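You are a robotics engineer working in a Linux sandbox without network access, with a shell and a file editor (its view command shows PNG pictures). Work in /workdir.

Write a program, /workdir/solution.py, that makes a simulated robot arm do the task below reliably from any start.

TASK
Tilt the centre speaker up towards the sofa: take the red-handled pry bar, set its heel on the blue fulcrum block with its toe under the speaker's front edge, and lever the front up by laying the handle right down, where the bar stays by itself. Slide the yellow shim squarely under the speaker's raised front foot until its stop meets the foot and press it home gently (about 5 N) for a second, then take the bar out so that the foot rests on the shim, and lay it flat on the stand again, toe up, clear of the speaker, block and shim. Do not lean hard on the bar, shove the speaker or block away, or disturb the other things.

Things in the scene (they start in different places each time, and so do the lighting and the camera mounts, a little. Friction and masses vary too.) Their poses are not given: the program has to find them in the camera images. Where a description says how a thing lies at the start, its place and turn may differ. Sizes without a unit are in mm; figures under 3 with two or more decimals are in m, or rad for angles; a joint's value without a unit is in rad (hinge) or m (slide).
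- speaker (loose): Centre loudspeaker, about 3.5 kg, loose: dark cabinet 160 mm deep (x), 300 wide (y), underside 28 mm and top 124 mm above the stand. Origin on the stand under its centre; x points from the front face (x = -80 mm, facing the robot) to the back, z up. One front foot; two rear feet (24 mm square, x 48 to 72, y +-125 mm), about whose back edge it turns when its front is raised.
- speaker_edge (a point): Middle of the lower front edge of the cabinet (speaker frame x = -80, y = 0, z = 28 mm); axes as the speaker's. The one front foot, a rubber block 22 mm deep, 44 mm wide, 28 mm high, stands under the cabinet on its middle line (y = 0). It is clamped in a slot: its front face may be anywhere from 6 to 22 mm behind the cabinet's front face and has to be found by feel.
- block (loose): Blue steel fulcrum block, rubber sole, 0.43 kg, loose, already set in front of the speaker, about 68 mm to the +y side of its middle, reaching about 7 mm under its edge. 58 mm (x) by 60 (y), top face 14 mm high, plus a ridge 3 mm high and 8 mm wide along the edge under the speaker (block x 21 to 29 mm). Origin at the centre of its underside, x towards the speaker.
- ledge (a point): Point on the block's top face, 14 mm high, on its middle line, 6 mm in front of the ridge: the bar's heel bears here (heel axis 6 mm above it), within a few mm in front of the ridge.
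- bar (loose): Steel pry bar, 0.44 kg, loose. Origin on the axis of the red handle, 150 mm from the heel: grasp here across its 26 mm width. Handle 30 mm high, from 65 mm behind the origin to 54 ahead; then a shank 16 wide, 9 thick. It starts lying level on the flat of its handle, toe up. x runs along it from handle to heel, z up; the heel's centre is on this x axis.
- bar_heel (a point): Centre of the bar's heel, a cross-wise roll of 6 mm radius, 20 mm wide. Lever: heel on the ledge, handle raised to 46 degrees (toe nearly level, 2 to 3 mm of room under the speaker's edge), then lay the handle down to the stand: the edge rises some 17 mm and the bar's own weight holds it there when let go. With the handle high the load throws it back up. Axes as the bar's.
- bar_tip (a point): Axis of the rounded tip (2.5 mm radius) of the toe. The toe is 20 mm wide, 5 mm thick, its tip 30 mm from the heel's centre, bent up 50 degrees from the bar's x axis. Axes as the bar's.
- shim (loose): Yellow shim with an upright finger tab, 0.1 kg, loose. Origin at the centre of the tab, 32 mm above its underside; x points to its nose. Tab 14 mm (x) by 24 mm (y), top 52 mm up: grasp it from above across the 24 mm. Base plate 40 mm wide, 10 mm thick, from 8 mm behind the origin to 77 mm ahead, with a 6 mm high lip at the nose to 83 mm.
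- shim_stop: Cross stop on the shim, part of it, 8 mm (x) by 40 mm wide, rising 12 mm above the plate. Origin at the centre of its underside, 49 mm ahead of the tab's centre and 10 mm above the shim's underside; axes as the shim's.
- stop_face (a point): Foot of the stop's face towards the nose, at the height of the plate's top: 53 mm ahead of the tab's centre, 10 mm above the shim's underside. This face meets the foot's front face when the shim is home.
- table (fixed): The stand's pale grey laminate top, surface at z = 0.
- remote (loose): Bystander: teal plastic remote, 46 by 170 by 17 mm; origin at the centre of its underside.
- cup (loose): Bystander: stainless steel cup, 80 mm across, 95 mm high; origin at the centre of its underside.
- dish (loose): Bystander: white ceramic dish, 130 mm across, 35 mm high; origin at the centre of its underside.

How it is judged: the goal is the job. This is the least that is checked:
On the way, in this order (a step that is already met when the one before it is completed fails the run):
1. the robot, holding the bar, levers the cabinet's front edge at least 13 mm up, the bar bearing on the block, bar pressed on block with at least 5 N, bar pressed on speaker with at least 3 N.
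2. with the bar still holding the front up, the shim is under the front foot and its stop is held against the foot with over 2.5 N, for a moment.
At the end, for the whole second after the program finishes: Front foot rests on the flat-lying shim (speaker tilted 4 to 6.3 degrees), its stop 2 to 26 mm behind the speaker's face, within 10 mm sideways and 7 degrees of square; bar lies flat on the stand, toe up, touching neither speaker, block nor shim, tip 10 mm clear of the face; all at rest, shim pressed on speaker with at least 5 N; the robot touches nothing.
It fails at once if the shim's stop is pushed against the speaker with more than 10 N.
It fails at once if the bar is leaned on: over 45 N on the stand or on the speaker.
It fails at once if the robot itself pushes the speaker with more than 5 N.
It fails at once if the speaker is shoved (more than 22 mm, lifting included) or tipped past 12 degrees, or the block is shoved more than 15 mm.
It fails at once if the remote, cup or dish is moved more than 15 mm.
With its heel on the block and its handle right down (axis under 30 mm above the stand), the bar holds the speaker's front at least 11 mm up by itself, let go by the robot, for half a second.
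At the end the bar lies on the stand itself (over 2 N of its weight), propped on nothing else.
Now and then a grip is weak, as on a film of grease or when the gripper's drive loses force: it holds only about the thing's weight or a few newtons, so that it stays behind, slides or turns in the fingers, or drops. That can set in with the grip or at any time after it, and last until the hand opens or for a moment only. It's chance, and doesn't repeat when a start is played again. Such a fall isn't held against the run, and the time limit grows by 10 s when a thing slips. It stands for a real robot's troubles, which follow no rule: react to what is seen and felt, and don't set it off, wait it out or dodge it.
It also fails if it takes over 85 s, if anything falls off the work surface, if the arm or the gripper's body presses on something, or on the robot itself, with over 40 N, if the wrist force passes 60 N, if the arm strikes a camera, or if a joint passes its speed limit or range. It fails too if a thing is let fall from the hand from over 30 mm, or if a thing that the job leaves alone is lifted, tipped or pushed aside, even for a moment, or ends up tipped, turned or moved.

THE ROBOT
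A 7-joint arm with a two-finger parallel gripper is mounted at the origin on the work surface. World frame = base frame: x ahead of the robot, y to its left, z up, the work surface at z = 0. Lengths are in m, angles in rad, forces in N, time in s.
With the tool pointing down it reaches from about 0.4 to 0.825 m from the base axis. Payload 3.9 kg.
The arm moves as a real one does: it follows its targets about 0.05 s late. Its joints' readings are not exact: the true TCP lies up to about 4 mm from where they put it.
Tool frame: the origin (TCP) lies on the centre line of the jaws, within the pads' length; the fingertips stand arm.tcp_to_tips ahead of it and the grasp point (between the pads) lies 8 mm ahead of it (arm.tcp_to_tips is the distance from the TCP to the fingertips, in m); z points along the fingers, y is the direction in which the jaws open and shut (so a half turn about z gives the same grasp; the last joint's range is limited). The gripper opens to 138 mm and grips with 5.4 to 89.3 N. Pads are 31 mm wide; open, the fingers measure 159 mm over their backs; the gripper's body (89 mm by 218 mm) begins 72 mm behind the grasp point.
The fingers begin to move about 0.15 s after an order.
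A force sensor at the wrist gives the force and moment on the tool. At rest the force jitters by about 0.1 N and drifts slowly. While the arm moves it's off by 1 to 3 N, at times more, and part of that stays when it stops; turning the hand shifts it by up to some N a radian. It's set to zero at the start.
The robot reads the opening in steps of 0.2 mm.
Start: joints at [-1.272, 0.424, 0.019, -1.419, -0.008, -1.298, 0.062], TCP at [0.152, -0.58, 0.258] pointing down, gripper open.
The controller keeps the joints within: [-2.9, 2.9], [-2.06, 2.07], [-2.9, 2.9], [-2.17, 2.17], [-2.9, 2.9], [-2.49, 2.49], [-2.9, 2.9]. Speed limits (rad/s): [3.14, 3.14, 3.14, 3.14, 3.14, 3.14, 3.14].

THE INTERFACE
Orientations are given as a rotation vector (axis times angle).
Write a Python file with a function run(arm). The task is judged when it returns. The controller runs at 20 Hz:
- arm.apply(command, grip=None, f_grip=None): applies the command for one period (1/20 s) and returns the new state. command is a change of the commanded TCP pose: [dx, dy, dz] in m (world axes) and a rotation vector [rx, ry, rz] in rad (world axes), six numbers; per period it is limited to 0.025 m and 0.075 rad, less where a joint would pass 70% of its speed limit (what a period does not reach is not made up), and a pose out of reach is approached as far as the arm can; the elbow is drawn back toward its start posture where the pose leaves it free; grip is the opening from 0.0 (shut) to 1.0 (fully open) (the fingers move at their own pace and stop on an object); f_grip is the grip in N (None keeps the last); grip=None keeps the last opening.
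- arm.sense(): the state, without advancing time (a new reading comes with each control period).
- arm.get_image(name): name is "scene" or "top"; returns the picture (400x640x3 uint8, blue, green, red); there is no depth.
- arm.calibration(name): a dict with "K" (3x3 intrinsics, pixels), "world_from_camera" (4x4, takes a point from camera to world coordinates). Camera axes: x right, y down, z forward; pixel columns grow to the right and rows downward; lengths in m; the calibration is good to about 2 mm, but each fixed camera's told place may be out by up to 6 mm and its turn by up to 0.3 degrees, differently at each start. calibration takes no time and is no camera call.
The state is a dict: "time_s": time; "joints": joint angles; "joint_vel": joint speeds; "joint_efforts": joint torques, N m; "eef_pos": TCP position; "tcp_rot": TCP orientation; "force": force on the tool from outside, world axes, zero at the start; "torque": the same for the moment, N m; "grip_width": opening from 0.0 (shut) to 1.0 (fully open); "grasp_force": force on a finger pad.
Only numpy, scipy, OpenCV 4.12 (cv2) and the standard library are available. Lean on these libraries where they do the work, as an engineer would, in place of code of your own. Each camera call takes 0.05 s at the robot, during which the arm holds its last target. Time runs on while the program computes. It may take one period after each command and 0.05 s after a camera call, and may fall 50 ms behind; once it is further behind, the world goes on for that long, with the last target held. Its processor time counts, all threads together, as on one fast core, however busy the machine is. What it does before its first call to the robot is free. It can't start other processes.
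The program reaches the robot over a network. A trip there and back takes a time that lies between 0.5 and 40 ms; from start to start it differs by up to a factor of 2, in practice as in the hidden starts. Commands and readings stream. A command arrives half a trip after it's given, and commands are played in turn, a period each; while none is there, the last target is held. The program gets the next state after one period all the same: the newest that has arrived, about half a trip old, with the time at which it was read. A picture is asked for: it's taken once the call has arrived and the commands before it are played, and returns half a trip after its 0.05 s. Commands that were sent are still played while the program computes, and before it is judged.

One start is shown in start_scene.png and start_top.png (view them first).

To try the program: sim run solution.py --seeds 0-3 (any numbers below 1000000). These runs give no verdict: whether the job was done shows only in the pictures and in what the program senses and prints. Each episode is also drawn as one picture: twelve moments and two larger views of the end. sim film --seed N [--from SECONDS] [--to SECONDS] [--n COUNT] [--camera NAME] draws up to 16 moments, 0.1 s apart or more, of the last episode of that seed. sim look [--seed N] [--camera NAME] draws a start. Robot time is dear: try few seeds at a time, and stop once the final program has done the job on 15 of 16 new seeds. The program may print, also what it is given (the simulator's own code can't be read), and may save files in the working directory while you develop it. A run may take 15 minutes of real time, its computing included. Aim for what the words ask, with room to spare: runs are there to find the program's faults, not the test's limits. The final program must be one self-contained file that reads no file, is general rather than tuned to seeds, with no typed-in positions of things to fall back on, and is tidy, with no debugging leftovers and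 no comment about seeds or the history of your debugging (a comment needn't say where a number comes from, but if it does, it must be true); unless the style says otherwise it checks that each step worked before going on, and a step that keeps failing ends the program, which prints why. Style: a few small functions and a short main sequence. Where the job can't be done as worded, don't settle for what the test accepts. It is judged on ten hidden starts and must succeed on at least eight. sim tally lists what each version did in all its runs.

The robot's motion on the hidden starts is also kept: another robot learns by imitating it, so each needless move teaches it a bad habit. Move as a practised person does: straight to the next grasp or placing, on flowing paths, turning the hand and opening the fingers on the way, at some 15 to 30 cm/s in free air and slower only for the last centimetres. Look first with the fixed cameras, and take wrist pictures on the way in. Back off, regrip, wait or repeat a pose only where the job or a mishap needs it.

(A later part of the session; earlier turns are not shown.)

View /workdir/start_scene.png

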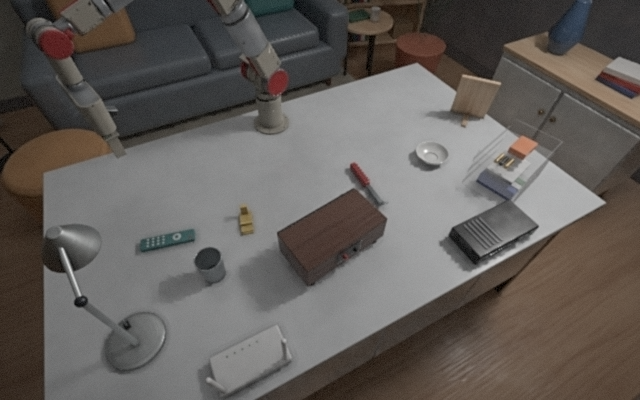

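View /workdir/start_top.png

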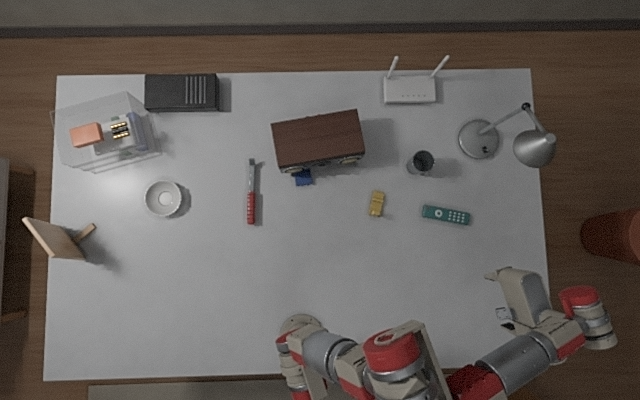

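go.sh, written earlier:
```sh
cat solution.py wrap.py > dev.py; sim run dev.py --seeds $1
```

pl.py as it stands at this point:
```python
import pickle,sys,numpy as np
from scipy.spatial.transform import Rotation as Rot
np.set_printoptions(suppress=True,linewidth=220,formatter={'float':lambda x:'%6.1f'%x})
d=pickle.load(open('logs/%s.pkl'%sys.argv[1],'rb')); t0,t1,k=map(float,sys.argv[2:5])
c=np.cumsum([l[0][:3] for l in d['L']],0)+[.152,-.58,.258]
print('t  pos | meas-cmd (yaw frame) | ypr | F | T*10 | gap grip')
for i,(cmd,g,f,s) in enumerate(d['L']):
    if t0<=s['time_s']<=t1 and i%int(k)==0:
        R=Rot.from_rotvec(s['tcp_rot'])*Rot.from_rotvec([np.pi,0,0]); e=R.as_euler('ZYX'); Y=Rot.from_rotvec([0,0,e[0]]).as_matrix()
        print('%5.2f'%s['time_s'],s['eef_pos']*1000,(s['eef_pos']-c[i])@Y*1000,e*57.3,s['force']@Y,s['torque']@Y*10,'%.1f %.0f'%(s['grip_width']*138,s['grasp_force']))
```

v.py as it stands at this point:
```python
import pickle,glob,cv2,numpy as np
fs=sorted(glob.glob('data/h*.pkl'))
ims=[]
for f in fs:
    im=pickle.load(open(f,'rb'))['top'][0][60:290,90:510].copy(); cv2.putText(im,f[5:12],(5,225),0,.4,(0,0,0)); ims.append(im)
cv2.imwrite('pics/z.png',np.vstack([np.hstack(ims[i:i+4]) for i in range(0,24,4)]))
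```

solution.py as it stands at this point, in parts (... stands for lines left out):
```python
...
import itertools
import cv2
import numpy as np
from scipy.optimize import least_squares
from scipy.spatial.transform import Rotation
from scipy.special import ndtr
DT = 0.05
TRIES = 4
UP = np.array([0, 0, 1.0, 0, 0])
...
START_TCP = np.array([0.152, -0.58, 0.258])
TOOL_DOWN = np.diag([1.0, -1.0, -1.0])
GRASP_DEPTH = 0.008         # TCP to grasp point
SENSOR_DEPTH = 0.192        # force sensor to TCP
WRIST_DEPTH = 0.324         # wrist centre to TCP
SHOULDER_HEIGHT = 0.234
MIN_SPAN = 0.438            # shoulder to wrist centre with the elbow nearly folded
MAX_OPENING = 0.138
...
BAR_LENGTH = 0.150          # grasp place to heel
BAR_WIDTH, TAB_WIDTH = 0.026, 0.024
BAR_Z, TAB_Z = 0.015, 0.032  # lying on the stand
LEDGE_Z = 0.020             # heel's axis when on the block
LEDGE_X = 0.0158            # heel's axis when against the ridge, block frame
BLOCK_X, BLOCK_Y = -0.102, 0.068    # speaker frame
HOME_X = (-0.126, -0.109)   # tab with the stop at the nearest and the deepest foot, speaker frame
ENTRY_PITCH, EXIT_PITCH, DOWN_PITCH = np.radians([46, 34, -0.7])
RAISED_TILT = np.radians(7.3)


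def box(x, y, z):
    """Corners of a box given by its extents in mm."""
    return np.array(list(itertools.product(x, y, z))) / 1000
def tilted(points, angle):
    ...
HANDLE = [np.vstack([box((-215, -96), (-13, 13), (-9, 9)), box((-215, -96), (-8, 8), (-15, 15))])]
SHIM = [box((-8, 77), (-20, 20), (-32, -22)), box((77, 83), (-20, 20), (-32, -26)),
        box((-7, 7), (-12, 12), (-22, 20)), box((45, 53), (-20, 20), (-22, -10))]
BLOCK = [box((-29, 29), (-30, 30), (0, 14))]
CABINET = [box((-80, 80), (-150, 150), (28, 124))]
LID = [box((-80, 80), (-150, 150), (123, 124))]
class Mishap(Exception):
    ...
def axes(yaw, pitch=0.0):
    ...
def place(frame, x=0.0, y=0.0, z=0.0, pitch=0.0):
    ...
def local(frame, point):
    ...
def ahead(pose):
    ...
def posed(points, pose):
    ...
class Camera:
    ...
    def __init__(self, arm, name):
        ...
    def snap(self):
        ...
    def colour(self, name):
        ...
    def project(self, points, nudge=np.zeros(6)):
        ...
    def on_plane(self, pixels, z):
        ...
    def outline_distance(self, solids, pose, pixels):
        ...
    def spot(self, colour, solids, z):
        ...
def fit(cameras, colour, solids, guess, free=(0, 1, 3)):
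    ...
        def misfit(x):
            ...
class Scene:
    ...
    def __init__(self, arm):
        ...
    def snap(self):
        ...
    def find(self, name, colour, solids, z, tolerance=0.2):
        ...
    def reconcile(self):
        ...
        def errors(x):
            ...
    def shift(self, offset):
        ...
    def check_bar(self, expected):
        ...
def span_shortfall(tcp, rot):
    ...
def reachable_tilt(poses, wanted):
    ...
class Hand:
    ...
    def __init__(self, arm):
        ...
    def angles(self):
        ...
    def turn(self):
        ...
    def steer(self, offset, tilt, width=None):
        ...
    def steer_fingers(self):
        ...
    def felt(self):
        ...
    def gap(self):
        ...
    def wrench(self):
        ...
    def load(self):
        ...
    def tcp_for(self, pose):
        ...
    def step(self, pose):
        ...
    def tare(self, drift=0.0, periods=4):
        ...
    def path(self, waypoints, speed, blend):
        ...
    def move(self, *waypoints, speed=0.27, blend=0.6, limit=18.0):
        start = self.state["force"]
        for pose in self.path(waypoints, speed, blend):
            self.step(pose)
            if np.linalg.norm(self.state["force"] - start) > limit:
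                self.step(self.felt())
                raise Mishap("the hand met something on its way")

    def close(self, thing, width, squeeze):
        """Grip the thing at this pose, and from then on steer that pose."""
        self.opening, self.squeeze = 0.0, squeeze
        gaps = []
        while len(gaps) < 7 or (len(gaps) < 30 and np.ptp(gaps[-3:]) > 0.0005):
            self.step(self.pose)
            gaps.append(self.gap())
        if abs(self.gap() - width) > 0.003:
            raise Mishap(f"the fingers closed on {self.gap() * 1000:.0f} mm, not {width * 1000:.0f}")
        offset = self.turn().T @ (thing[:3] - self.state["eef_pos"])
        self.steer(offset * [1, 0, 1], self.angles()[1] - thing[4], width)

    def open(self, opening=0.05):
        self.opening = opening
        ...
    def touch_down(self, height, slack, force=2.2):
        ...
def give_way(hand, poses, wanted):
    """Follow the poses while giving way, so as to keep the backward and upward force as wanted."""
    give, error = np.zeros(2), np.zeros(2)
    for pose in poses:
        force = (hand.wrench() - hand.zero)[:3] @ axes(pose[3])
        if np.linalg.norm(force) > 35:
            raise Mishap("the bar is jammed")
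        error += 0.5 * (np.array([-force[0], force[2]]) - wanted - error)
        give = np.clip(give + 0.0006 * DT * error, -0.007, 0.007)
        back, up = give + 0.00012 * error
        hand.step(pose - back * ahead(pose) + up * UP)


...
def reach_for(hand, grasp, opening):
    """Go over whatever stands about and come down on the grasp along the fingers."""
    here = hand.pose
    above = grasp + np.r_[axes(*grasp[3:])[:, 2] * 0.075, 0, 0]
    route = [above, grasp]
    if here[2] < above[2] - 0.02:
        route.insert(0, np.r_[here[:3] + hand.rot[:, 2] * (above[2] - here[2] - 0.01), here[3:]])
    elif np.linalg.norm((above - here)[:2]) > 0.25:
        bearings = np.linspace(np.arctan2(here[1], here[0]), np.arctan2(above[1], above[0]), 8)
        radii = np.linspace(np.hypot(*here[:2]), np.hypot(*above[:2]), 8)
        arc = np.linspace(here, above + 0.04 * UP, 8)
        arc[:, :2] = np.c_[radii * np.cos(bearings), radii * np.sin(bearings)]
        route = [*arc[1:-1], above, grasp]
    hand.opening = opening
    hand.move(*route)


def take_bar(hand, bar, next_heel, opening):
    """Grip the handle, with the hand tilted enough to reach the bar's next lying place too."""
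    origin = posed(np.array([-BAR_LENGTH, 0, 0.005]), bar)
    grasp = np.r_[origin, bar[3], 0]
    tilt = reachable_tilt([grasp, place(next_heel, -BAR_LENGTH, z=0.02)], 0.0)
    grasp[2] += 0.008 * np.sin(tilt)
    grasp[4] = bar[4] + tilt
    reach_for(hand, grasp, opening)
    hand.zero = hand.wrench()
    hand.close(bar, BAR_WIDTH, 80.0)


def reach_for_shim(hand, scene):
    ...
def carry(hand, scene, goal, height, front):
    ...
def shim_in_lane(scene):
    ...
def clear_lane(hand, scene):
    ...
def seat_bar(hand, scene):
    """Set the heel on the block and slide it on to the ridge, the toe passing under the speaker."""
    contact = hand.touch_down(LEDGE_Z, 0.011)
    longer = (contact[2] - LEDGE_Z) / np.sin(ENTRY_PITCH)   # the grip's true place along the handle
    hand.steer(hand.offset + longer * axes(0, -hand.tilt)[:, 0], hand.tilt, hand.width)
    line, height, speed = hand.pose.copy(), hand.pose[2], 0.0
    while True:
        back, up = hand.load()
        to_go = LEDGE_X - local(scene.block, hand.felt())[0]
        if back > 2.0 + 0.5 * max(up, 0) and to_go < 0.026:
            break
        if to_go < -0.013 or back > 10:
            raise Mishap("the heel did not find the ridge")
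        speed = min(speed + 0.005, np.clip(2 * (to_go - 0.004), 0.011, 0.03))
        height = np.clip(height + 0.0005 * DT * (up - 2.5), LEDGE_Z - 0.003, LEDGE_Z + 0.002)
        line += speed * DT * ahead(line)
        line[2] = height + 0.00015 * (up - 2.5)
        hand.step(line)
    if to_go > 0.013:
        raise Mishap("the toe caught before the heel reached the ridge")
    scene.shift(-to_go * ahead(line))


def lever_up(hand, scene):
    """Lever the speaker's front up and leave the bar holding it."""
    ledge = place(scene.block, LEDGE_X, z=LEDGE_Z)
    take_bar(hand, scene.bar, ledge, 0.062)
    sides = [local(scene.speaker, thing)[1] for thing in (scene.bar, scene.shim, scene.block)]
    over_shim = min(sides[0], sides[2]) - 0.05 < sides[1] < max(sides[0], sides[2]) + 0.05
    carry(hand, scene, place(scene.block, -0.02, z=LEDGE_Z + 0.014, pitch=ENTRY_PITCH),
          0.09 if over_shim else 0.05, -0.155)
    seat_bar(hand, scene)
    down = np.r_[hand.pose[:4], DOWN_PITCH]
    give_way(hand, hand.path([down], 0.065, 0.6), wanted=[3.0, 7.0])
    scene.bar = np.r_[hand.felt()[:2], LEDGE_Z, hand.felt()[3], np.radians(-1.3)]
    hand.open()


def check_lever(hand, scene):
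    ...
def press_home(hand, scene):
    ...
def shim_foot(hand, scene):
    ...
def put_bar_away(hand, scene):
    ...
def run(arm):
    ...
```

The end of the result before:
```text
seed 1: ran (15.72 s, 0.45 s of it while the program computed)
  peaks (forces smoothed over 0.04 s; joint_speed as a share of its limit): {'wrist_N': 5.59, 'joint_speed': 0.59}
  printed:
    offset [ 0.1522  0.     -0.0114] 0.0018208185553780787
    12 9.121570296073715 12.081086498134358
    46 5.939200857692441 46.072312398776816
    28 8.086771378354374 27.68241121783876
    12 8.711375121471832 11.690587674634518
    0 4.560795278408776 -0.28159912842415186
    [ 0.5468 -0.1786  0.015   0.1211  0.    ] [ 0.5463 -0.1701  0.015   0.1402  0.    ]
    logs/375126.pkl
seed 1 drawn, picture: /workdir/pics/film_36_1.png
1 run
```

```bash
cd /workdir; python3 pl.py 375126 2.9 4.2 1;python3 pl.py 375126 11.3 13 1; cat > ov.py <<'E'
import pickle,sys,numpy as np,cv2,solution as S
d=pickle.load(open('logs/%s.pkl'%sys.argv[1],'rb')); u,v,r=map(int,sys.argv[3:6])
ims=[cv2.putText(cv2.resize(np.clip(i[2][v-r:v+r,u-r:u+r]*1.4,0,255).astype('uint8'),(480,480),interpolation=cv2.INTER_CUBIC),'%.1f'%i[0],(5,20),0,.6,(0,0,255)) for i in d['I'] if i[1]==sys.argv[2]]
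while len(ims)%4: ims.append(ims[0]*0)
cv2.imwrite('pics/z.png',np.vstack([np.hstack(ims[i:i+4]) for i in range(0,len(ims),4)]))
E
python3 ov.py 375126 scene 270 205 45
```

View /workdir/pics/z.png

```text
t  pos | meas-cmd (yaw frame) | ypr | F | T*10 | gap grip
 2.91 [ 403.0 -189.0   58.4] [   6.2    7.0   13.3] [   8.0   -0.3    0.0] [   0.7    3.1   -1.1] [   0.7   -0.1    0.6] 62.0 0
 2.96 [ 403.0 -188.7   49.5] [   6.2    7.3   11.2] [   8.1   -0.3    0.1] [  -0.7    2.9   -0.9] [   0.5   -0.2    0.6] 62.0 0
 3.01 [ 402.9 -188.8   42.4] [   6.1    7.2    9.0] [   8.0   -0.3    0.1] [   0.0    3.8   -1.4] [   0.6   -0.1    0.6] 62.0 0
 3.06 [ 402.9 -189.3   37.4] [   6.1    6.7    7.0] [   8.0   -0.3    0.0] [   0.9    3.2   -1.4] [   1.0   -0.3    0.6] 62.0 0
 3.11 [ 402.8 -190.7   33.9] [   5.7    5.3    5.1] [   8.0   -0.3   -0.1] [   1.6    2.6   -1.1] [   0.4   -0.4    0.6] 62.0 0
 3.16 [ 402.2 -192.1   31.7] [   5.0    4.1    3.5] [   7.8   -0.3   -0.1] [   1.8    2.6   -0.5] [   0.1   -0.2    0.6] 62.0 0
 3.21 [ 401.3 -193.1   30.4] [   3.9    3.2    2.4] [   7.6   -0.2   -0.1] [   2.0    2.8   -1.5] [   0.3   -0.2    0.5] 62.0 0
 3.26 [ 400.2 -193.8   29.5] [   2.7    2.6    1.5] [   7.5   -0.1   -0.1] [   1.7    3.4   -0.5] [   0.3   -0.1    0.6] 62.0 0
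 3.31 [ 399.1 -194.4   28.9] [   1.5    2.1    0.9] [   7.3   -0.1   -0.0] [   0.9    3.6   -0.3] [   0.3   -0.1    0.5] 62.0 0
 3.36 [ 398.1 -194.9   28.3] [   0.5    1.8    0.3] [   7.2    0.0    0.0] [   0.1    3.4   -0.2] [   0.3   -0.2    0.6] 62.0 0
 3.41 [ 397.3 -195.2   27.8] [  -0.4    1.6   -0.2] [   7.1    0.1    0.0] [   1.3    2.9    0.3] [   0.3   -0.2    0.5] 62.0 0
 3.46 [ 396.4 -195.4   27.4] [  -1.2    1.6   -0.6] [   7.1    0.1    0.1] [   0.9    3.0    0.4] [   0.3   -0.2    0.6] 57.5 0
 3.51 [ 395.8 -195.4   27.0] [  -1.9    1.6   -1.0] [   7.0    0.2    0.1] [   0.6    3.5   -0.1] [   0.3   -0.1    0.6] 47.1 0
 3.56 [ 395.7 -196.1   26.7] [  -2.1    0.9   -1.3] [   6.8    0.1    0.1] [   0.3    1.5    0.1] [  -1.6    0.5   -0.2] 34.6 0
 3.61 [ 396.0 -197.0   26.6] [  -1.9    0.0   -1.4] [   7.1    0.0    0.1] [   2.3    4.9    1.0] [   3.0   -1.4    0.7] 25.8 80
 3.66 [ 395.8 -197.2   26.7] [  -2.1   -0.3   -1.3] [   6.4    0.1    0.1] [   1.1    4.3   -1.4] [   0.1   -0.5   -3.6] 25.8 80
 3.71 [ 395.8 -197.6   26.7] [  -2.1   -0.6   -1.3] [   7.1    0.1    0.1] [   1.2    3.9   -1.4] [   1.7   -0.4    0.9] 25.8 80
 3.88 [ 396.1 -197.5   26.9] [  -1.9   -0.5   -1.2] [   6.6    0.2    0.1] [   0.5    4.3   -2.3] [   1.1    1.2    0.7] 25.8 62
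 3.92 [ 396.3 -197.7   27.1] [  -1.7   -0.8   -1.6] [   6.8    0.2    0.1] [   0.1    3.7   -3.1] [   1.0    1.1    0.7] 25.8 62
 3.98 [ 396.7 -198.1   27.7] [  -1.4   -1.2   -2.2] [   7.1    0.2    0.1] [   0.5    4.0   -3.6] [   1.5   -0.2    1.5] 25.8 62
 4.03 [ 396.9 -198.3   29.0] [  -1.3   -1.4   -3.2] [   7.0    0.4    0.1] [   0.1    3.7   -3.3] [   0.7   -0.5    0.7] 25.8 62
 4.08 [ 397.1 -198.5   31.0] [  -1.2   -1.6   -4.4] [   6.9    0.9    0.1] [   1.1    4.2   -3.5] [   0.9   -0.7    0.6] 25.8 62
 4.12 [ 396.9 -198.3   34.1] [  -1.6   -1.4   -5.5] [   6.6    1.7    0.1] [   0.8    2.4   -5.9] [  -0.1    0.9    0.5] 25.8 80
 4.17 [ 396.2 -197.5   38.3] [  -2.4   -0.5   -5.9] [   6.5    3.0    0.2] [   0.0    3.8   -4.1] [   1.4    2.0    0.5] 25.8 80
t  pos | meas-cmd (yaw frame) | ypr | F | T*10 | gap grip
11.33 [ 396.5 -197.1   31.9] [   0.7   -0.1    1.0] [   6.9    0.1    0.0] [   1.1    3.7   -4.3] [   0.2    1.4    0.5] 25.8 80
11.38 [ 397.1 -197.2   31.9] [   1.3   -0.3    1.7] [   6.9   -0.1   -0.0] [   1.3    3.1   -4.1] [   0.3    1.6    0.6] 25.8 80
11.43 [ 397.5 -197.1   31.8] [   1.7   -0.3    2.3] [   6.9   -0.2   -0.1] [   0.9    2.7   -4.4] [  -0.1    1.4    0.5] 25.8 80
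11.48 [ 397.6 -196.8   31.4] [   1.8    0.0    2.6] [   7.0   -0.2   -0.0] [   1.0    3.1   -4.0] [   0.4    1.9    0.6] 25.8 80
11.53 [ 397.6 -196.4   30.5] [   1.9    0.3    2.4] [   7.0   -0.2   -0.0] [   1.0    2.8   -0.8] [   0.5    1.0    0.4] 25.8 80
11.58 [ 397.8 -196.7   30.4] [   2.1    0.1   -0.9] [   7.3   -0.2   -0.1] [   0.9    3.6    0.2] [   1.2   -0.5    0.7] 25.8 80
11.63 [ 397.7 -197.0   30.4] [   2.0   -0.2   -0.9] [   7.5   -0.2   -0.1] [   1.0    3.6   -0.6] [   1.5   -1.5    0.5] 25.8 80
11.68 [ 397.7 -196.9   30.5] [   2.0   -0.2   -0.8] [   7.5   -0.2   -0.1] [   1.4    2.8   -2.1] [   0.7   -0.5    0.8] 25.8 80
11.73 [ 397.7 -196.8   30.4] [   1.9   -0.0   -0.8] [   7.4   -0.2   -0.1] [   1.5    3.0   -2.5] [   0.6   -0.4    0.5] 25.8 80
11.78 [ 397.5 -196.8   30.7] [   1.7    0.0   -0.6] [   7.3   -0.2   -0.1] [   1.5    3.1   -0.5] [   0.4   -0.4    0.6] 30.3 0
11.83 [ 396.9 -196.6   30.7] [   1.2    0.2   -0.6] [   7.2   -0.1   -0.1] [   1.0    2.9    0.5] [   0.3   -0.3    0.5] 40.5 0
11.88 [ 396.2 -196.6   30.7] [   0.5    0.4   -0.7] [   7.2   -0.0   -0.1] [   0.7    3.4    0.1] [   0.5   -0.0    0.5] 46.6 0
11.93 [ 395.7 -196.6   30.8] [  -0.0    0.4   -1.2] [   7.1    0.0   -0.0] [   1.5    2.6    0.4] [   0.2   -0.3    0.6] 48.8 0
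11.98 [ 395.0 -196.5   30.8] [  -0.6    0.6   -2.7] [   7.1    0.1    0.0] [   1.7    2.0   -0.5] [   0.1   -0.5    0.5] 49.7 0
12.03 [ 393.7 -196.0   31.0] [  -1.9    1.2   -5.3] [   7.0    0.4    0.1] [   1.8    2.6   -0.6] [   0.3   -0.2    0.6] 49.9 0
12.08 [ 392.3 -195.6   32.6] [  -3.3    1.8   -8.4] [   7.0    0.6    0.3] [   1.7    3.5   -3.4] [   0.6   -0.2    0.6] 49.9 0
12.13 [ 391.5 -195.7   37.3] [  -4.1    1.8  -10.5] [   6.9    0.7    0.4] [   1.1    3.7   -2.2] [   0.5   -0.0    0.5] 49.9 0
12.18 [ 391.6 -196.3   44.2] [  -4.0    1.2  -12.3] [   6.7    0.7    0.4] [   0.8    3.6   -0.3] [   0.3   -0.2    0.6] 49.9 0
12.23 [ 392.2 -196.8   53.0] [  -3.5    0.7  -14.2] [   6.6    0.6    0.4] [   0.5    4.2   -0.6] [  -0.1    0.0    0.6] 49.9 0
12.28 [ 393.0 -196.6   63.6] [  -2.7    0.7  -15.6] [   6.6    0.5    0.4] [   1.3    3.2   -1.7] [   0.5   -0.5    0.6] 49.9 0
12.33 [ 393.6 -196.6   75.7] [  -2.1    0.6  -16.5] [   6.6    0.4    0.3] [   2.6    1.7   -1.0] [   0.3   -0.5    0.6] 49.9 0
12.38 [ 393.8 -196.8   88.7] [  -1.9    0.5  -16.8] [   6.6    0.3    0.3] [   1.9    2.6   -1.3] [   0.2   -0.3    0.6] 49.9 0
12.43 [ 394.0 -196.8  102.2] [  -1.8    0.3  -16.7] [   6.6    0.3    0.3] [   1.2    1.7    0.3] [   0.3   -0.2    0.5] 49.9 0
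12.48 [ 394.1 -196.7  115.7] [  -1.7   -0.2  -16.2] [   6.6    0.3    0.3] [  -0.4    3.7    0.7] [   0.1   -0.2    0.7] 49.9 0
12.53 [ 394.2 -196.4  128.9] [  -1.7   -1.2  -15.3] [   6.6    0.2    0.2] [   0.4    2.2    1.6] [  -0.1   -0.2    0.6] 49.9 0
12.58 [ 394.3 -195.3  141.2] [  -1.8   -2.8  -13.9] [   6.5    0.2    0.2] [   1.9    3.1    0.6] [  -0.4   -0.1    0.7] 49.9 0
12.63 [ 394.4 -192.9  152.3] [  -2.0   -4.8  -12.2] [   6.5    0.2    0.2] [   0.9    2.1    2.3] [  -0.5   -0.2    0.6] 49.9 0
12.68 [ 394.4 -188.9  161.8] [  -2.4   -7.4  -10.2] [   6.3    0.2    0.2] [   0.6    2.1    2.3] [  -0.4   -0.3    0.5] 49.9 0
12.73 [ 393.9 -183.4  169.4] [  -3.2  -10.4   -8.1] [   6.0    0.2    0.1] [   0.5    0.9    2.7] [  -0.6   -0.3    0.5] 49.9 0
12.78 [ 393.4 -176.0  175.3] [  -4.1  -13.3   -6.2] [   5.7    0.2    0.1] [  -0.4    1.4    0.9] [  -0.5    0.4    0.5] 49.9 0
12.83 [ 393.5 -166.7  180.6] [  -4.3  -15.8   -3.4] [   5.4    0.3    0.1] [   0.9    2.1    0.9] [  -0.5    0.5    0.5] 49.9 0
12.88 [ 395.5 -156.1  184.7] [  -2.6  -18.2   -1.0] [   5.1    0.1    0.0] [   1.6    1.6    1.4] [  -0.6    0.1    0.5] 49.9 0
12.93 [ 398.3 -143.8  186.8] [   0.1  -19.4   -0.1] [   4.8   -0.3   -0.1] [   3.5    2.7    2.0] [  -0.3   -0.6    0.5] 49.9 0
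12.98 [ 399.4 -129.8  188.1] [   1.1  -18.9    0.3] [   4.7   -0.4   -0.1] [   2.0    0.1    1.3] [  -0.4   -0.5    0.5] 49.9 0
```

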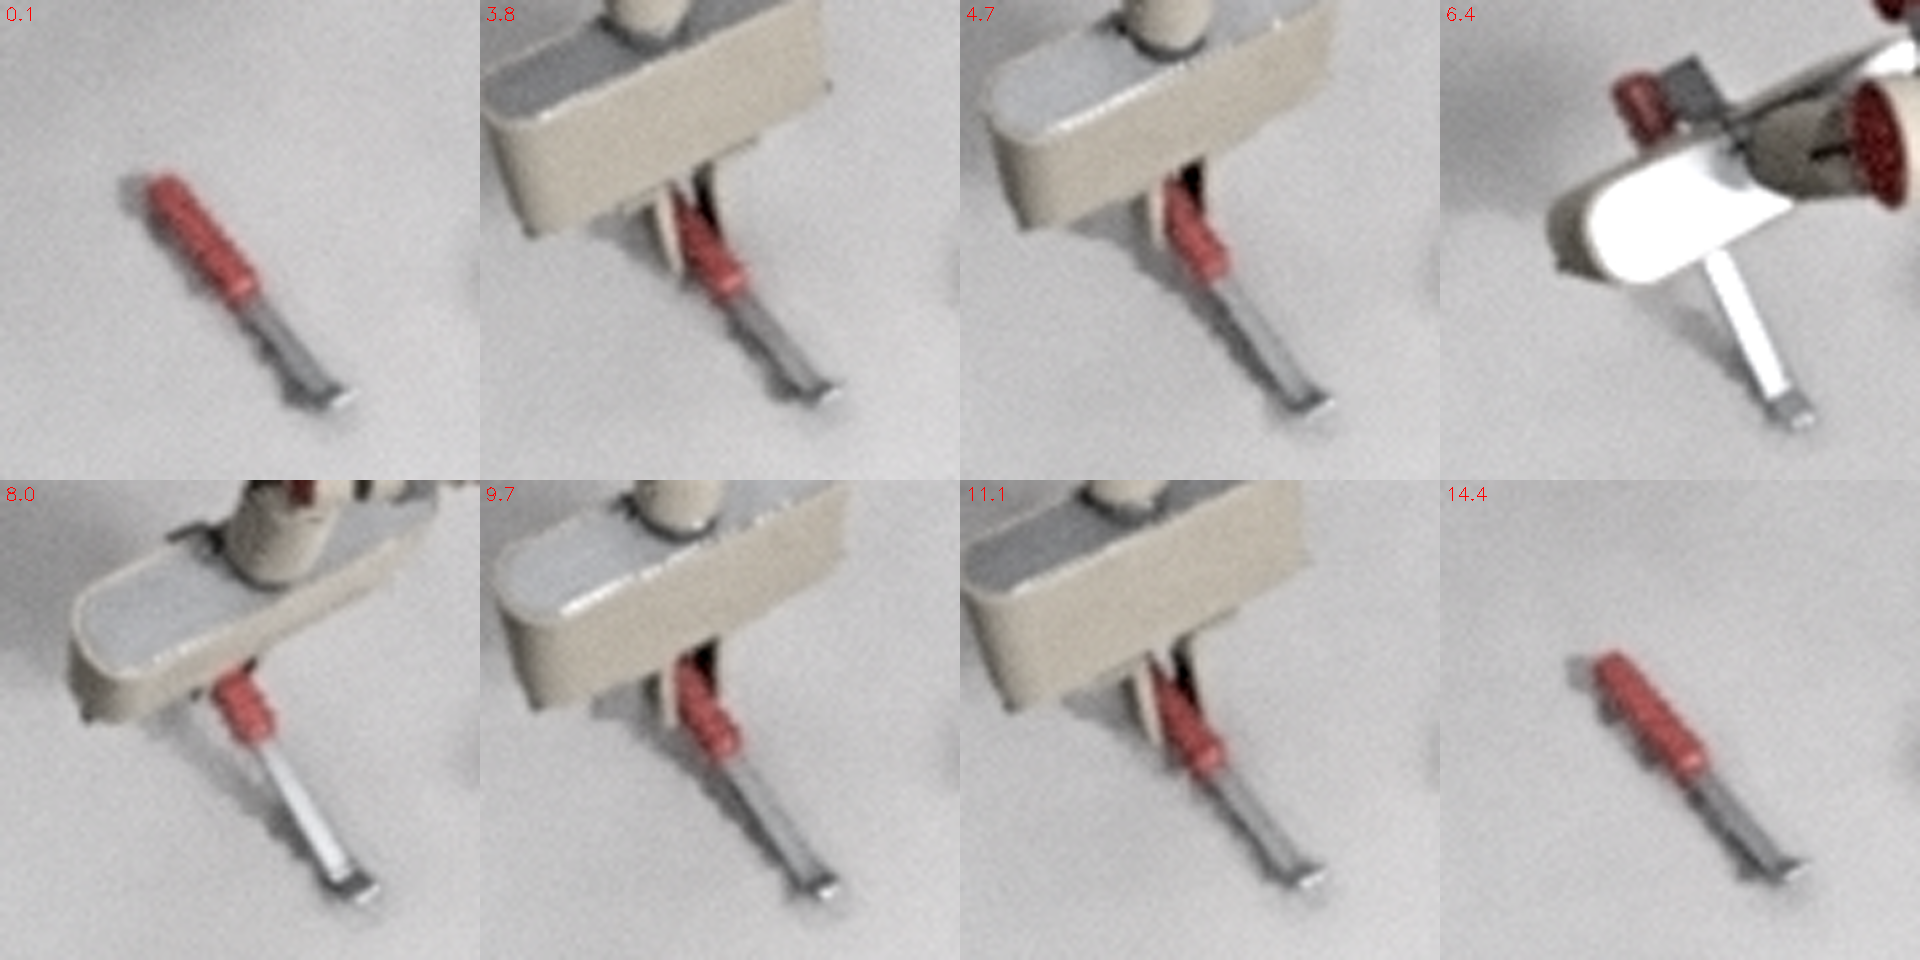

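```bash
cd /workdir; cat > exp2.py <<'E'
def run(arm):
    np.set_printoptions(precision=4,suppress=True)
    scene,hand=Scene(arm),Hand(arm)
    b=scene.bar; first=True
    for z,wait,off,f in [(20,12,0,80),(20,0,0,80),(23,0,5,80),(17,0,-5,80),(20,0,5,40),(23,12,-5,80),(20,0,5,89)]:
        b=place(b,0,off/1000,BAR_Z); g=place(b,-.15,z=z/1000)
        if first: reach_for(hand,g,.062); first=False
        else: hand.opening=.062; hand.move(g,blend=.3); hand.tare(0,4)
        hand.close(b,BAR_WIDTH,f); zz=hand.state['eef_pos'][2]
        if wait: hand.tare(0,wait)
        hand.move(np.r_[b[:2],.03,b[3],.06],np.r_[b[:2],.023,b[3],np.radians(12)])
        c=hand.touch_down(.006,.02); print(z,wait,off,f,'t',hand.state['time_s'],'tcp',zz,'droop',c[2]*1000-6)
        hand.move(np.r_[b[:2],.02,b[3],0],blend=.3)
        hand.open()
E
cat solution.py exp2.py wrap.py > dev.py; sim run dev.py --seeds 1
```

```text
seed 1: ran (31.93 s, 0.36 s of it while the program computed)
  peaks (forces smoothed over 0.04 s; joint_speed as a share of its limit): {'wrist_N': 11.82, 'joint_speed': 0.59}
  printed:
    20 12 0 80 t 6.475 tcp 0.02667579105393766 droop -0.3920843207035638
    20 0 0 80 t 9.775 tcp 0.02759940518470803 droop 9.697324012388165
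    23 0 5 80 t 13.775 tcp 0.030353654760658846 droop -1.8627365752446492
    17 0 -5 80 t 17.725 tcp 0.023931701140642147 droop -1.2566351090314098
    20 0 5 40 t 21.575 tcp 0.027913595298975906 droop 0.06697634050774859
    23 12 -5 80 t 26.075 tcp 0.030505194627941587 droop -0.531956271760734
    20 0 5 89 t 29.875 tcp 0.027693911741497088 droop 0.9433142303527777
    logs/375126.pkl
seed 1 drawn, picture: /workdir/pics/film_37_1.png
1 run
```

```bash
cd /workdir; python3 pl.py 375126 7.8 9.2 1;python3 pl.py 375126 27.3 28.6 1;  python3 pl.py 375126 3.3 5 1
```

```text
t  pos | meas-cmd (yaw frame) | ypr | F | T*10 | gap grip
 7.83 [ 397.7 -196.8   28.2] [  -0.2   -0.0    0.2] [   6.9   -0.0    0.0] [   1.1    3.6    0.7] [   0.3   -0.2    0.6] 62.0 0
 7.88 [ 397.8 -196.8   28.0] [  -0.0   -0.0   -0.0] [   6.9    0.0    0.0] [   1.3    3.2    0.1] [   0.3   -0.2    0.7] 62.0 0
 7.92 [ 398.0 -196.9   27.9] [   0.1   -0.1   -0.1] [   6.9    0.0    0.0] [   1.0    3.0    0.3] [   0.4   -0.1    0.5] 57.5 0
 7.97 [ 398.0 -196.9   27.7] [   0.1   -0.1   -0.3] [   6.9    0.0    0.0] [   1.4    3.0    0.2] [   0.4   -0.2    0.6] 47.1 0
 8.03 [ 398.1 -196.9   27.6] [   0.2   -0.1   -0.4] [   6.9    0.0    0.0] [   1.1    3.3    0.2] [   0.4   -0.2    0.5] 34.6 0
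 8.07 [ 397.7 -196.4   27.6] [  -0.1    0.3   -0.4] [   6.8    0.1    0.1] [  -0.3    3.5    0.6] [   0.2    0.5    0.5] 25.8 79
 8.12 [ 397.9 -196.4   27.6] [   0.1    0.4   -0.4] [   6.7    0.1    0.1] [   1.5    2.9    1.0] [   0.6    0.1    0.6] 25.8 79
 8.18 [ 398.0 -196.5   27.6] [   0.2    0.3   -0.4] [   6.9    0.1    0.0] [   1.0    3.7    1.6] [   1.6    0.3    0.6] 25.8 79
 8.22 [ 398.0 -196.5   27.6] [   0.2    0.3   -0.5] [   6.9    0.1    0.0] [   0.7    3.7    1.9] [   2.3    0.4    0.6] 25.8 79
 8.28 [ 398.1 -196.4   27.6] [   0.3    0.3   -1.0] [   6.8    0.1    0.0] [   0.4    4.6   -0.5] [   3.2    0.0    0.5] 25.8 80
 8.32 [ 398.3 -196.7   27.8] [   0.4    0.0   -2.2] [   6.8    0.1   -0.0] [   1.0    3.0   -3.9] [  -0.1    0.0    0.7] 25.8 80
 8.38 [ 398.3 -196.8   28.9] [   0.2   -0.1   -3.4] [   7.0    0.3    0.1] [   1.3    3.2   -2.6] [   0.7   -0.3    0.9] 25.8 80
 8.43 [ 397.6 -197.1   30.9] [  -0.8   -0.3   -4.9] [   6.6    0.9    0.1] [   0.8    2.6   -4.3] [  -0.3    0.5    0.4] 25.8 80
 8.47 [ 397.0 -197.0   34.2] [  -1.7   -0.1   -6.2] [   6.5    1.7    0.2] [   0.7    3.0   -6.4] [  -0.3    2.1    0.6] 25.8 80
 8.53 [ 397.2 -196.6   38.7] [  -2.1    0.2   -6.8] [   6.5    2.9    0.2] [  -0.5    3.7   -5.7] [   0.8    1.5    0.6] 25.8 80
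 8.57 [ 398.2 -196.6   43.9] [  -1.8    0.1   -6.9] [   6.5    4.2    0.2] [   1.6    3.6   -5.4] [   0.3    0.4    0.5] 25.8 80
 8.62 [ 400.0 -196.7   49.2] [  -0.9   -0.2   -6.5] [   6.5    5.6    0.1] [   1.0    4.6   -4.3] [   0.7    0.5    0.6] 25.8 80
 8.68 [ 403.1 -197.1   53.9] [   1.3   -0.9   -5.9] [   6.6    6.9   -0.1] [   1.5    2.1   -6.8] [  -0.9   -2.8    0.6] 25.8 80
 8.72 [ 405.4 -196.9   58.1] [   2.8   -1.1   -4.7] [   6.6    8.2   -0.1] [   2.5    2.1   -4.3] [  -0.6   -2.8    0.7] 25.8 80
 8.78 [ 406.6 -196.0   61.0] [   3.5   -0.3   -3.7] [   6.7    9.4   -0.1] [   2.0    2.6   -4.0] [  -0.0   -2.0    0.6] 25.8 80
 8.82 [ 407.6 -194.5   62.6] [   4.2    1.1   -3.1] [   6.8   10.4   -0.1] [   1.6    2.0   -4.3] [   0.4   -2.1    0.5] 25.8 80
 8.88 [ 408.6 -192.8   63.6] [   5.2    2.7   -2.6] [   7.1   11.0   -0.1] [   1.6    2.6   -4.4] [   0.3   -3.0    0.6] 25.8 80
 8.93 [ 409.1 -191.3   64.1] [   5.8    4.0   -2.3] [   7.4   11.3    0.1] [   2.9    6.4   -5.3] [   4.2   -5.6   -0.1] 25.8 80
 8.97 [ 407.7 -192.9   64.7] [   4.1    2.6   -1.8] [   7.3   11.6    0.0] [   0.6    2.4   -5.2] [  -0.0   -2.8    0.6] 25.8 80
 9.03 [ 406.2 -194.2   65.1] [   2.5    1.5   -1.4] [   6.9   11.8   -0.1] [   1.0    2.6   -5.2] [   0.5   -2.4    0.4] 25.8 80
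 9.07 [ 405.3 -195.3   65.2] [   1.5    0.5   -0.6] [   6.6   11.9   -0.1] [   0.9    2.8   -4.9] [   0.4   -2.5    0.5] 25.8 80
 9.12 [ 404.9 -196.4   65.0] [   1.0   -0.5   -0.1] [   6.5   11.9   -0.1] [   1.2    3.0   -4.2] [   0.1   -3.2    0.5] 25.8 80
 9.18 [ 404.3 -197.1   64.5] [   0.3   -1.1    0.1] [   6.5   12.0   -0.1] [   1.9    3.0   -4.8] [   0.3   -3.4    0.5] 25.8 80
t  pos | meas-cmd (yaw frame) | ypr | F | T*10 | gap grip
27.32 [ 398.9 -190.0   29.1] [   1.9    1.5    1.1] [   7.2   -0.1    0.0] [   1.3    2.8    0.3] [   0.2   -0.2    0.6] 62.0 0
27.38 [ 398.6 -191.3   28.8] [   1.4    0.4    0.8] [   7.1   -0.1   -0.0] [   0.9    3.3    0.2] [   0.1   -0.1    0.7] 62.0 0
27.43 [ 398.1 -192.1   28.5] [   0.8   -0.4    0.5] [   7.0   -0.1   -0.0] [   1.2    3.3    0.1] [   0.3   -0.0    0.6] 62.0 0
27.48 [ 397.7 -192.7   28.2] [   0.3   -0.9    0.2] [   6.8   -0.1   -0.0] [   0.9    3.3   -0.2] [   0.3   -0.1    0.5] 62.0 0
27.52 [ 397.4 -193.1   28.0] [  -0.0   -1.4    0.0] [   6.7   -0.0   -0.0] [   0.9    2.8    0.1] [   0.3   -0.1    0.6] 57.5 0
27.57 [ 397.1 -193.5   27.9] [  -0.3   -1.7   -0.1] [   6.7   -0.0   -0.0] [   1.1    3.3    0.1] [   0.3   -0.1    0.6] 47.1 0
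27.62 [ 397.0 -193.8   27.8] [  -0.5   -1.9   -0.2] [   6.6   -0.0   -0.0] [   1.1    3.1    0.1] [   0.3   -0.2    0.6] 34.6 0
27.68 [ 396.7 -193.4   27.7] [  -0.8   -1.5   -0.3] [   6.3    0.0    0.0] [   2.2    4.3    4.1] [   3.4   -2.1    0.4] 25.8 88
27.73 [ 396.8 -193.5   27.7] [  -0.7   -1.6   -0.3] [   6.4    0.0    0.0] [   0.9    2.6    1.1] [  -0.3    0.5    0.7] 25.8 88
27.77 [ 396.8 -193.6   27.7] [  -0.7   -1.7   -0.3] [   6.5    0.0    0.0] [   1.0    3.5    1.6] [   1.3   -0.7    0.5] 25.8 88
27.82 [ 396.8 -193.5   27.7] [  -0.6   -1.7   -0.4] [   6.5    0.0    0.0] [   0.6    3.0    2.3] [  -0.0    0.2    0.5] 25.8 88
27.88 [ 396.8 -193.4   27.7] [  -0.7   -1.5   -1.0] [   6.6    0.0    0.0] [   0.7    3.8    1.4] [   1.7   -0.3    0.6] 25.8 50
27.93 [ 396.9 -193.1   27.7] [  -0.6   -1.3   -2.3] [   6.3    0.1   -0.0] [   0.6    2.3    0.2] [  -0.9    0.5    0.6] 26.0 17
27.98 [ 396.6 -192.7   27.9] [  -0.8   -0.9   -4.5] [   6.2    0.2   -0.1] [   3.0    0.7   -2.9] [  -3.5   -3.2   -0.4] 26.0 15
28.02 [ 394.3 -191.4   29.4] [  -3.1    0.7   -6.5] [   6.3    0.9    0.1] [   0.8    4.0   -2.0] [  -0.1   -0.2    0.4] 26.0 14
28.07 [ 392.1 -189.8   32.0] [  -5.4    2.5   -8.4] [   6.4    2.0    0.3] [   1.9    3.5   -6.4] [   0.4    1.1    0.7] 25.8 89
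28.12 [ 390.0 -188.6   36.6] [  -7.7    4.0   -9.0] [   6.5    3.4    0.5] [  -0.3    4.9   -4.1] [   1.8    3.4    0.6] 25.8 89
28.18 [ 390.8 -188.7   41.8] [  -7.6    3.8   -9.1] [   6.8    4.8    0.5] [  -0.2    3.9   -5.3] [   0.2    0.9    0.7] 25.8 89
28.23 [ 393.3 -189.2   47.3] [  -6.0    3.1   -8.6] [   6.9    6.1    0.4] [   1.5    3.9   -2.9] [   0.6    0.8    0.5] 25.8 89
28.27 [ 396.7 -189.7   52.2] [  -3.5    2.1   -7.8] [   6.9    7.3    0.2] [   1.8    0.3   -4.6] [  -0.8   -2.2    0.5] 25.8 89
28.32 [ 398.7 -189.5   56.4] [  -2.2    2.1   -6.6] [   6.8    8.7    0.1] [   2.6    1.2   -3.4] [  -0.5   -2.1    0.6] 25.8 89
28.38 [ 399.7 -188.3   59.3] [  -1.7    3.1   -5.6] [   6.7    9.9    0.1] [   1.2    2.1   -4.0] [   0.0   -1.5    0.5] 25.8 89
28.43 [ 400.7 -186.9   61.0] [  -0.9    4.4   -5.0] [   6.9   10.9    0.2] [   1.1    2.1   -4.0] [   0.4   -1.9    0.5] 25.8 89
28.48 [ 401.9 -185.3   62.1] [   0.2    5.9   -4.4] [   7.1   11.5    0.2] [   2.5    2.7   -3.9] [   0.3   -2.7    0.6] 25.8 89
28.52 [ 402.5 -184.6   62.8] [   0.9    6.5   -3.9] [   7.5   11.8    0.3] [   3.6    5.6   -4.4] [   3.9   -4.7   -0.0] 25.8 89
28.57 [ 401.9 -186.8   63.7] [  -0.0    4.4   -3.0] [   7.4   12.0    0.2] [   0.8    1.3   -4.0] [  -1.3   -1.6    0.8] 25.8 89
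t  pos | meas-cmd (yaw frame) | ypr | F | T*10 | gap grip
 3.33 [ 398.1 -194.9   28.3] [   0.5    1.8    0.3] [   7.2    0.0    0.0] [   0.8    3.5   -0.2] [   0.4   -0.1    0.5] 62.0 0
 3.38 [ 397.2 -195.2   27.8] [  -0.4    1.7   -0.2] [   7.1    0.1    0.1] [   0.7    3.3   -0.2] [   0.3   -0.1    0.6] 62.0 0
 3.42 [ 396.5 -195.4   27.4] [  -1.2    1.5   -0.6] [   7.0    0.1    0.1] [   1.6    3.5    0.2] [   0.3   -0.2    0.6] 57.5 0
 3.48 [ 395.7 -195.4   27.0] [  -2.0    1.6   -1.0] [   7.0    0.2    0.1] [   1.4    3.2    0.1] [   0.3   -0.2    0.6] 47.1 0
 3.52 [ 395.7 -196.1   26.7] [  -2.1    0.9   -1.3] [   6.8    0.1    0.1] [  -0.4    2.0    0.4] [  -1.6    0.5   -0.2] 34.6 0
 3.58 [ 396.0 -197.0   26.6] [  -1.9   -0.0   -1.4] [   7.0    0.0    0.1] [   1.6    4.9    1.8] [   3.1   -1.5    0.8] 25.8 80
 3.62 [ 395.8 -197.2   26.7] [  -2.1   -0.2   -1.3] [   6.4    0.1    0.1] [   1.6    4.2   -1.6] [   0.2   -0.4   -3.5] 25.8 80
 3.67 [ 395.8 -197.6   26.7] [  -2.2   -0.6   -1.3] [   7.1    0.1    0.1] [   0.8    3.8   -1.4] [   1.6   -0.5    1.0] 25.8 80
 3.73 [ 395.8 -197.6   26.7] [  -2.1   -0.6   -1.3] [   6.9    0.1    0.1] [   1.2    3.1   -2.5] [  -0.3    0.7    0.6] 25.8 80
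 3.77 [ 395.8 -197.5   26.8] [  -2.1   -0.5   -1.2] [   6.8    0.2    0.1] [   1.0    3.2   -2.7] [  -0.4    0.8    0.5] 25.8 80
 3.83 [ 395.9 -197.4   26.8] [  -2.0   -0.4   -1.2] [   6.8    0.2    0.1] [   0.6    3.4   -3.3] [   0.1    1.5    0.6] 25.8 80
 3.88 [ 396.1 -197.4   26.8] [  -1.8   -0.4   -1.2] [   6.8    0.2    0.1] [   0.7    3.7   -4.1] [   0.1    1.6    0.6] 25.8 80
 3.92 [ 396.5 -197.2   26.8] [  -1.4   -0.3   -1.2] [   6.8    0.2    0.1] [   0.7    3.2   -4.7] [   0.2    1.6    0.6] 25.8 80
 3.98 [ 396.7 -197.0   26.9] [  -1.2   -0.1   -1.1] [   6.9    0.1    0.1] [   0.7    3.7   -4.9] [   0.6    1.7    0.6] 25.8 80
 4.03 [ 397.0 -196.9   27.0] [  -0.8   -0.0   -1.0] [   6.9    0.1    0.1] [   0.3    3.5   -4.6] [   0.4    1.6    0.6] 25.8 80
 4.08 [ 397.3 -196.9   27.1] [  -0.6   -0.0   -0.9] [   6.9    0.1    0.1] [   0.9    3.6   -4.7] [   0.4    1.6    0.7] 25.8 80
 4.12 [ 397.6 -196.9   27.2] [  -0.3   -0.1   -0.8] [   6.9    0.1    0.1] [   0.8    3.3   -4.7] [   0.4    1.7    0.6] 25.8 80
 4.17 [ 397.7 -196.8   27.3] [  -0.1   -0.1   -0.7] [   6.9    0.1    0.0] [   1.0    3.4   -4.6] [   0.4    1.7    0.6] 25.8 80
 4.22 [ 397.8 -196.8   27.3] [  -0.0   -0.1   -0.7] [   6.9    0.1    0.0] [   1.1    3.3   -4.9] [   0.4    1.7    0.7] 25.8 80
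 4.28 [ 397.9 -196.9   27.4] [   0.1   -0.1   -0.6] [   6.9    0.0    0.0] [   1.0    3.4   -4.8] [   0.4    1.7    0.7] 25.8 80
 4.33 [ 398.0 -196.9   27.4] [   0.1   -0.2   -0.7] [   6.9    0.0    0.0] [   0.8    3.4   -4.7] [   0.4    1.7    0.6] 25.8 80
 4.38 [ 398.2 -197.0   27.6] [   0.4   -0.3   -1.1] [   6.9    0.0    0.0] [   0.7    3.6   -4.5] [   0.6    2.1    0.7] 25.8 80
 4.42 [ 398.4 -197.2   28.1] [   0.6   -0.5   -1.8] [   6.9    0.1   -0.0] [   1.0    2.7   -4.6] [   0.4    1.3    0.6] 25.8 80
 4.47 [ 398.1 -197.3   29.2] [   0.3   -0.5   -3.1] [   6.9    0.4    0.0] [   1.1    3.1   -4.8] [   0.3    1.2    0.5] 25.8 80
 4.53 [ 397.3 -197.3   31.2] [  -0.4   -0.5   -4.6] [   6.9    0.9    0.1] [   2.5    3.8   -5.2] [   0.8    1.3    0.6] 25.8 80
 4.58 [ 396.3 -197.9   34.3] [  -1.5   -0.9   -6.0] [   6.7    1.8    0.2] [   1.8    3.5   -4.7] [   1.2    1.2    0.6] 25.8 80
 4.62 [ 395.8 -198.5   38.9] [  -2.2   -1.5   -6.4] [   6.6    2.9    0.2] [   1.6    2.2   -5.1] [  -0.3    1.9    0.5] 25.8 80
 4.67 [ 396.7 -198.3   44.4] [  -1.6   -1.4   -6.2] [   6.6    4.2    0.2] [   1.1    1.8   -5.1] [   0.5    0.4    0.7] 25.8 80
 4.72 [ 398.6 -198.1   49.6] [  -0.4   -1.4   -5.9] [   6.7    5.6    0.1] [   1.0    3.1   -3.2] [   0.9    0.5    0.7] 25.8 80
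 4.78 [ 401.4 -198.4   54.3] [   1.7   -2.1   -5.2] [   6.7    6.9   -0.0] [   2.5    1.8   -4.6] [  -0.7   -2.7    0.7] 25.8 80
 4.83 [ 403.5 -198.2   58.5] [   3.0   -2.1   -4.0] [   6.8    8.2   -0.1] [   2.5    2.9   -4.3] [  -0.6   -2.4    0.7] 25.8 80
 4.88 [ 404.4 -197.2   61.3] [   3.6   -1.3   -3.0] [   6.9    9.5   -0.1] [   2.1    2.7   -3.3] [  -0.0   -1.8    0.6] 25.8 80
 4.92 [ 405.4 -195.8   63.0] [   4.3    0.0   -2.3] [   7.1   10.4   -0.0] [   1.0    3.1   -4.9] [   0.4   -1.9    0.7] 25.8 80
 4.97 [ 406.4 -194.2   64.0] [   5.3    1.5   -1.8] [   7.3   10.9   -0.0] [   1.5    2.4   -4.0] [   0.3   -2.8    0.6] 25.8 80
```

```bash
cd /workdir; python3 - <<'E'
s=open('solution.py').read()
def rep(a,b):
    global s
    assert s.count(a)==1,a
    s=s.replace(a,b)
rep('''        self.opening, self.squeeze = 0.0, squeeze
        gaps = []
        while len(gaps) < 7 or (len(gaps) < 30 and np.ptp(gaps[-3:]) > 0.0005):
            self.step(self.pose)
            gaps.append(self.gap())
        if abs''','''        self.squeeze = squeeze
        for _ in range(20):
            self.opening = self.opening - 0.007 if self.opening > width else 0.0
            self.step(self.pose)
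            if self.opening == 0 and self.state["grasp_force"] > 0.5 * squeeze:
                break
        self.step(self.pose)
        if abs''')
rep('''self.angles()[1] - thing[4], width)
''','''self.angles()[1] - thing[4], width)
        for _ in range(periods):    # take the weight gently, or the thing tips in the fingers
            self.step(self.pose + 0.0003 * UP)
''')
rep("def close(self, thing, width, squeeze):","def close(self, thing, width, squeeze, periods=0):")
rep("hand.close(bar, BAR_WIDTH, 80.0)","hand.close(bar, BAR_WIDTH, 60.0, periods=6 * (bar[2] == BAR_Z))")
rep("np.radians([46, 34, -0.7])","np.radians([45, 34, -0.7])")
rep("    hand.move(*route)\n","    hand.move(*route, speed=[0.29] * (len(route) - 1) + [0.18], blend=0.7)\n")
rep("ledge, 0.062)","ledge, 0.066)")
rep('''    longer = (contact[2] - LEDGE_Z) / np.sin(ENTRY_PITCH)   # the grip's true place along the handle
    hand.steer(hand.offset + longer * axes(0, -hand.tilt)[:, 0], hand.tilt, hand.width)
''','''    print("DBG h", contact[2] - LEDGE_Z, hand.tilt)
    hand.steer(hand.offset + hand.rot[2] * (LEDGE_Z - contact[2]), hand.tilt, hand.width)
''')
rep("if to_go < -0.013 or","if to_go < -0.015 or")
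rep('''    scene.shift(-to_go * ahead(line))''','''    print("DBG to_go", to_go, hand.state["time_s"])
    scene.shift(-to_go * ahead(line))''')
rep("-0.007, 0.007)","-0.01, 0.01)")
rep('''        hand.step(pose - back * ahead(pose) + up * UP)
''','''        hand.step(pose - back * ahead(pose) + up * UP)
    print("DBG give", give, error)
''')
open('solution.py','w').write(s)
E
sh go.sh 0-1
```

```text
seed 0: ran (23.27 s, 0.12 s of it while the program computed)
  peaks (forces smoothed over 0.04 s; joint_speed as a share of its limit): {'wrist_N': 11.02, 'joint_speed': 0.3}
  printed:
    DBG clear_lane 0.2333
    DBG h -0.0012485580780754423 0.0031170861539038253
    DBG to_go -0.00781655096720019 12.5333
    DBG give [0.00533081 0.00263525] [5.39044188 0.50345044]
    DBG lever_up 15.1833
    DBG err [-0.00942776 -0.00311838] -0.0005025322509989438
    DBG met -0.16813276696314894 21.9583
    Stopped: the shim caught before its stop reached the foot
    logs/550186.pkl
seed 1: ran (5.79 s, 0.22 s of it while the program computed)
  peaks (forces smoothed over 0.04 s; joint_speed as a share of its limit): {'wrist_N': 6.38, 'joint_speed': 0.37}
  printed:
    DBG clear_lane 0.3333
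    Stopped: it slipped out of the fingers
    logs/375126.pkl
seed 0 drawn, picture: /workdir/pics/film_39_0.png
seed 1 drawn, picture: /workdir/pics/film_39_1.png
2 run
```

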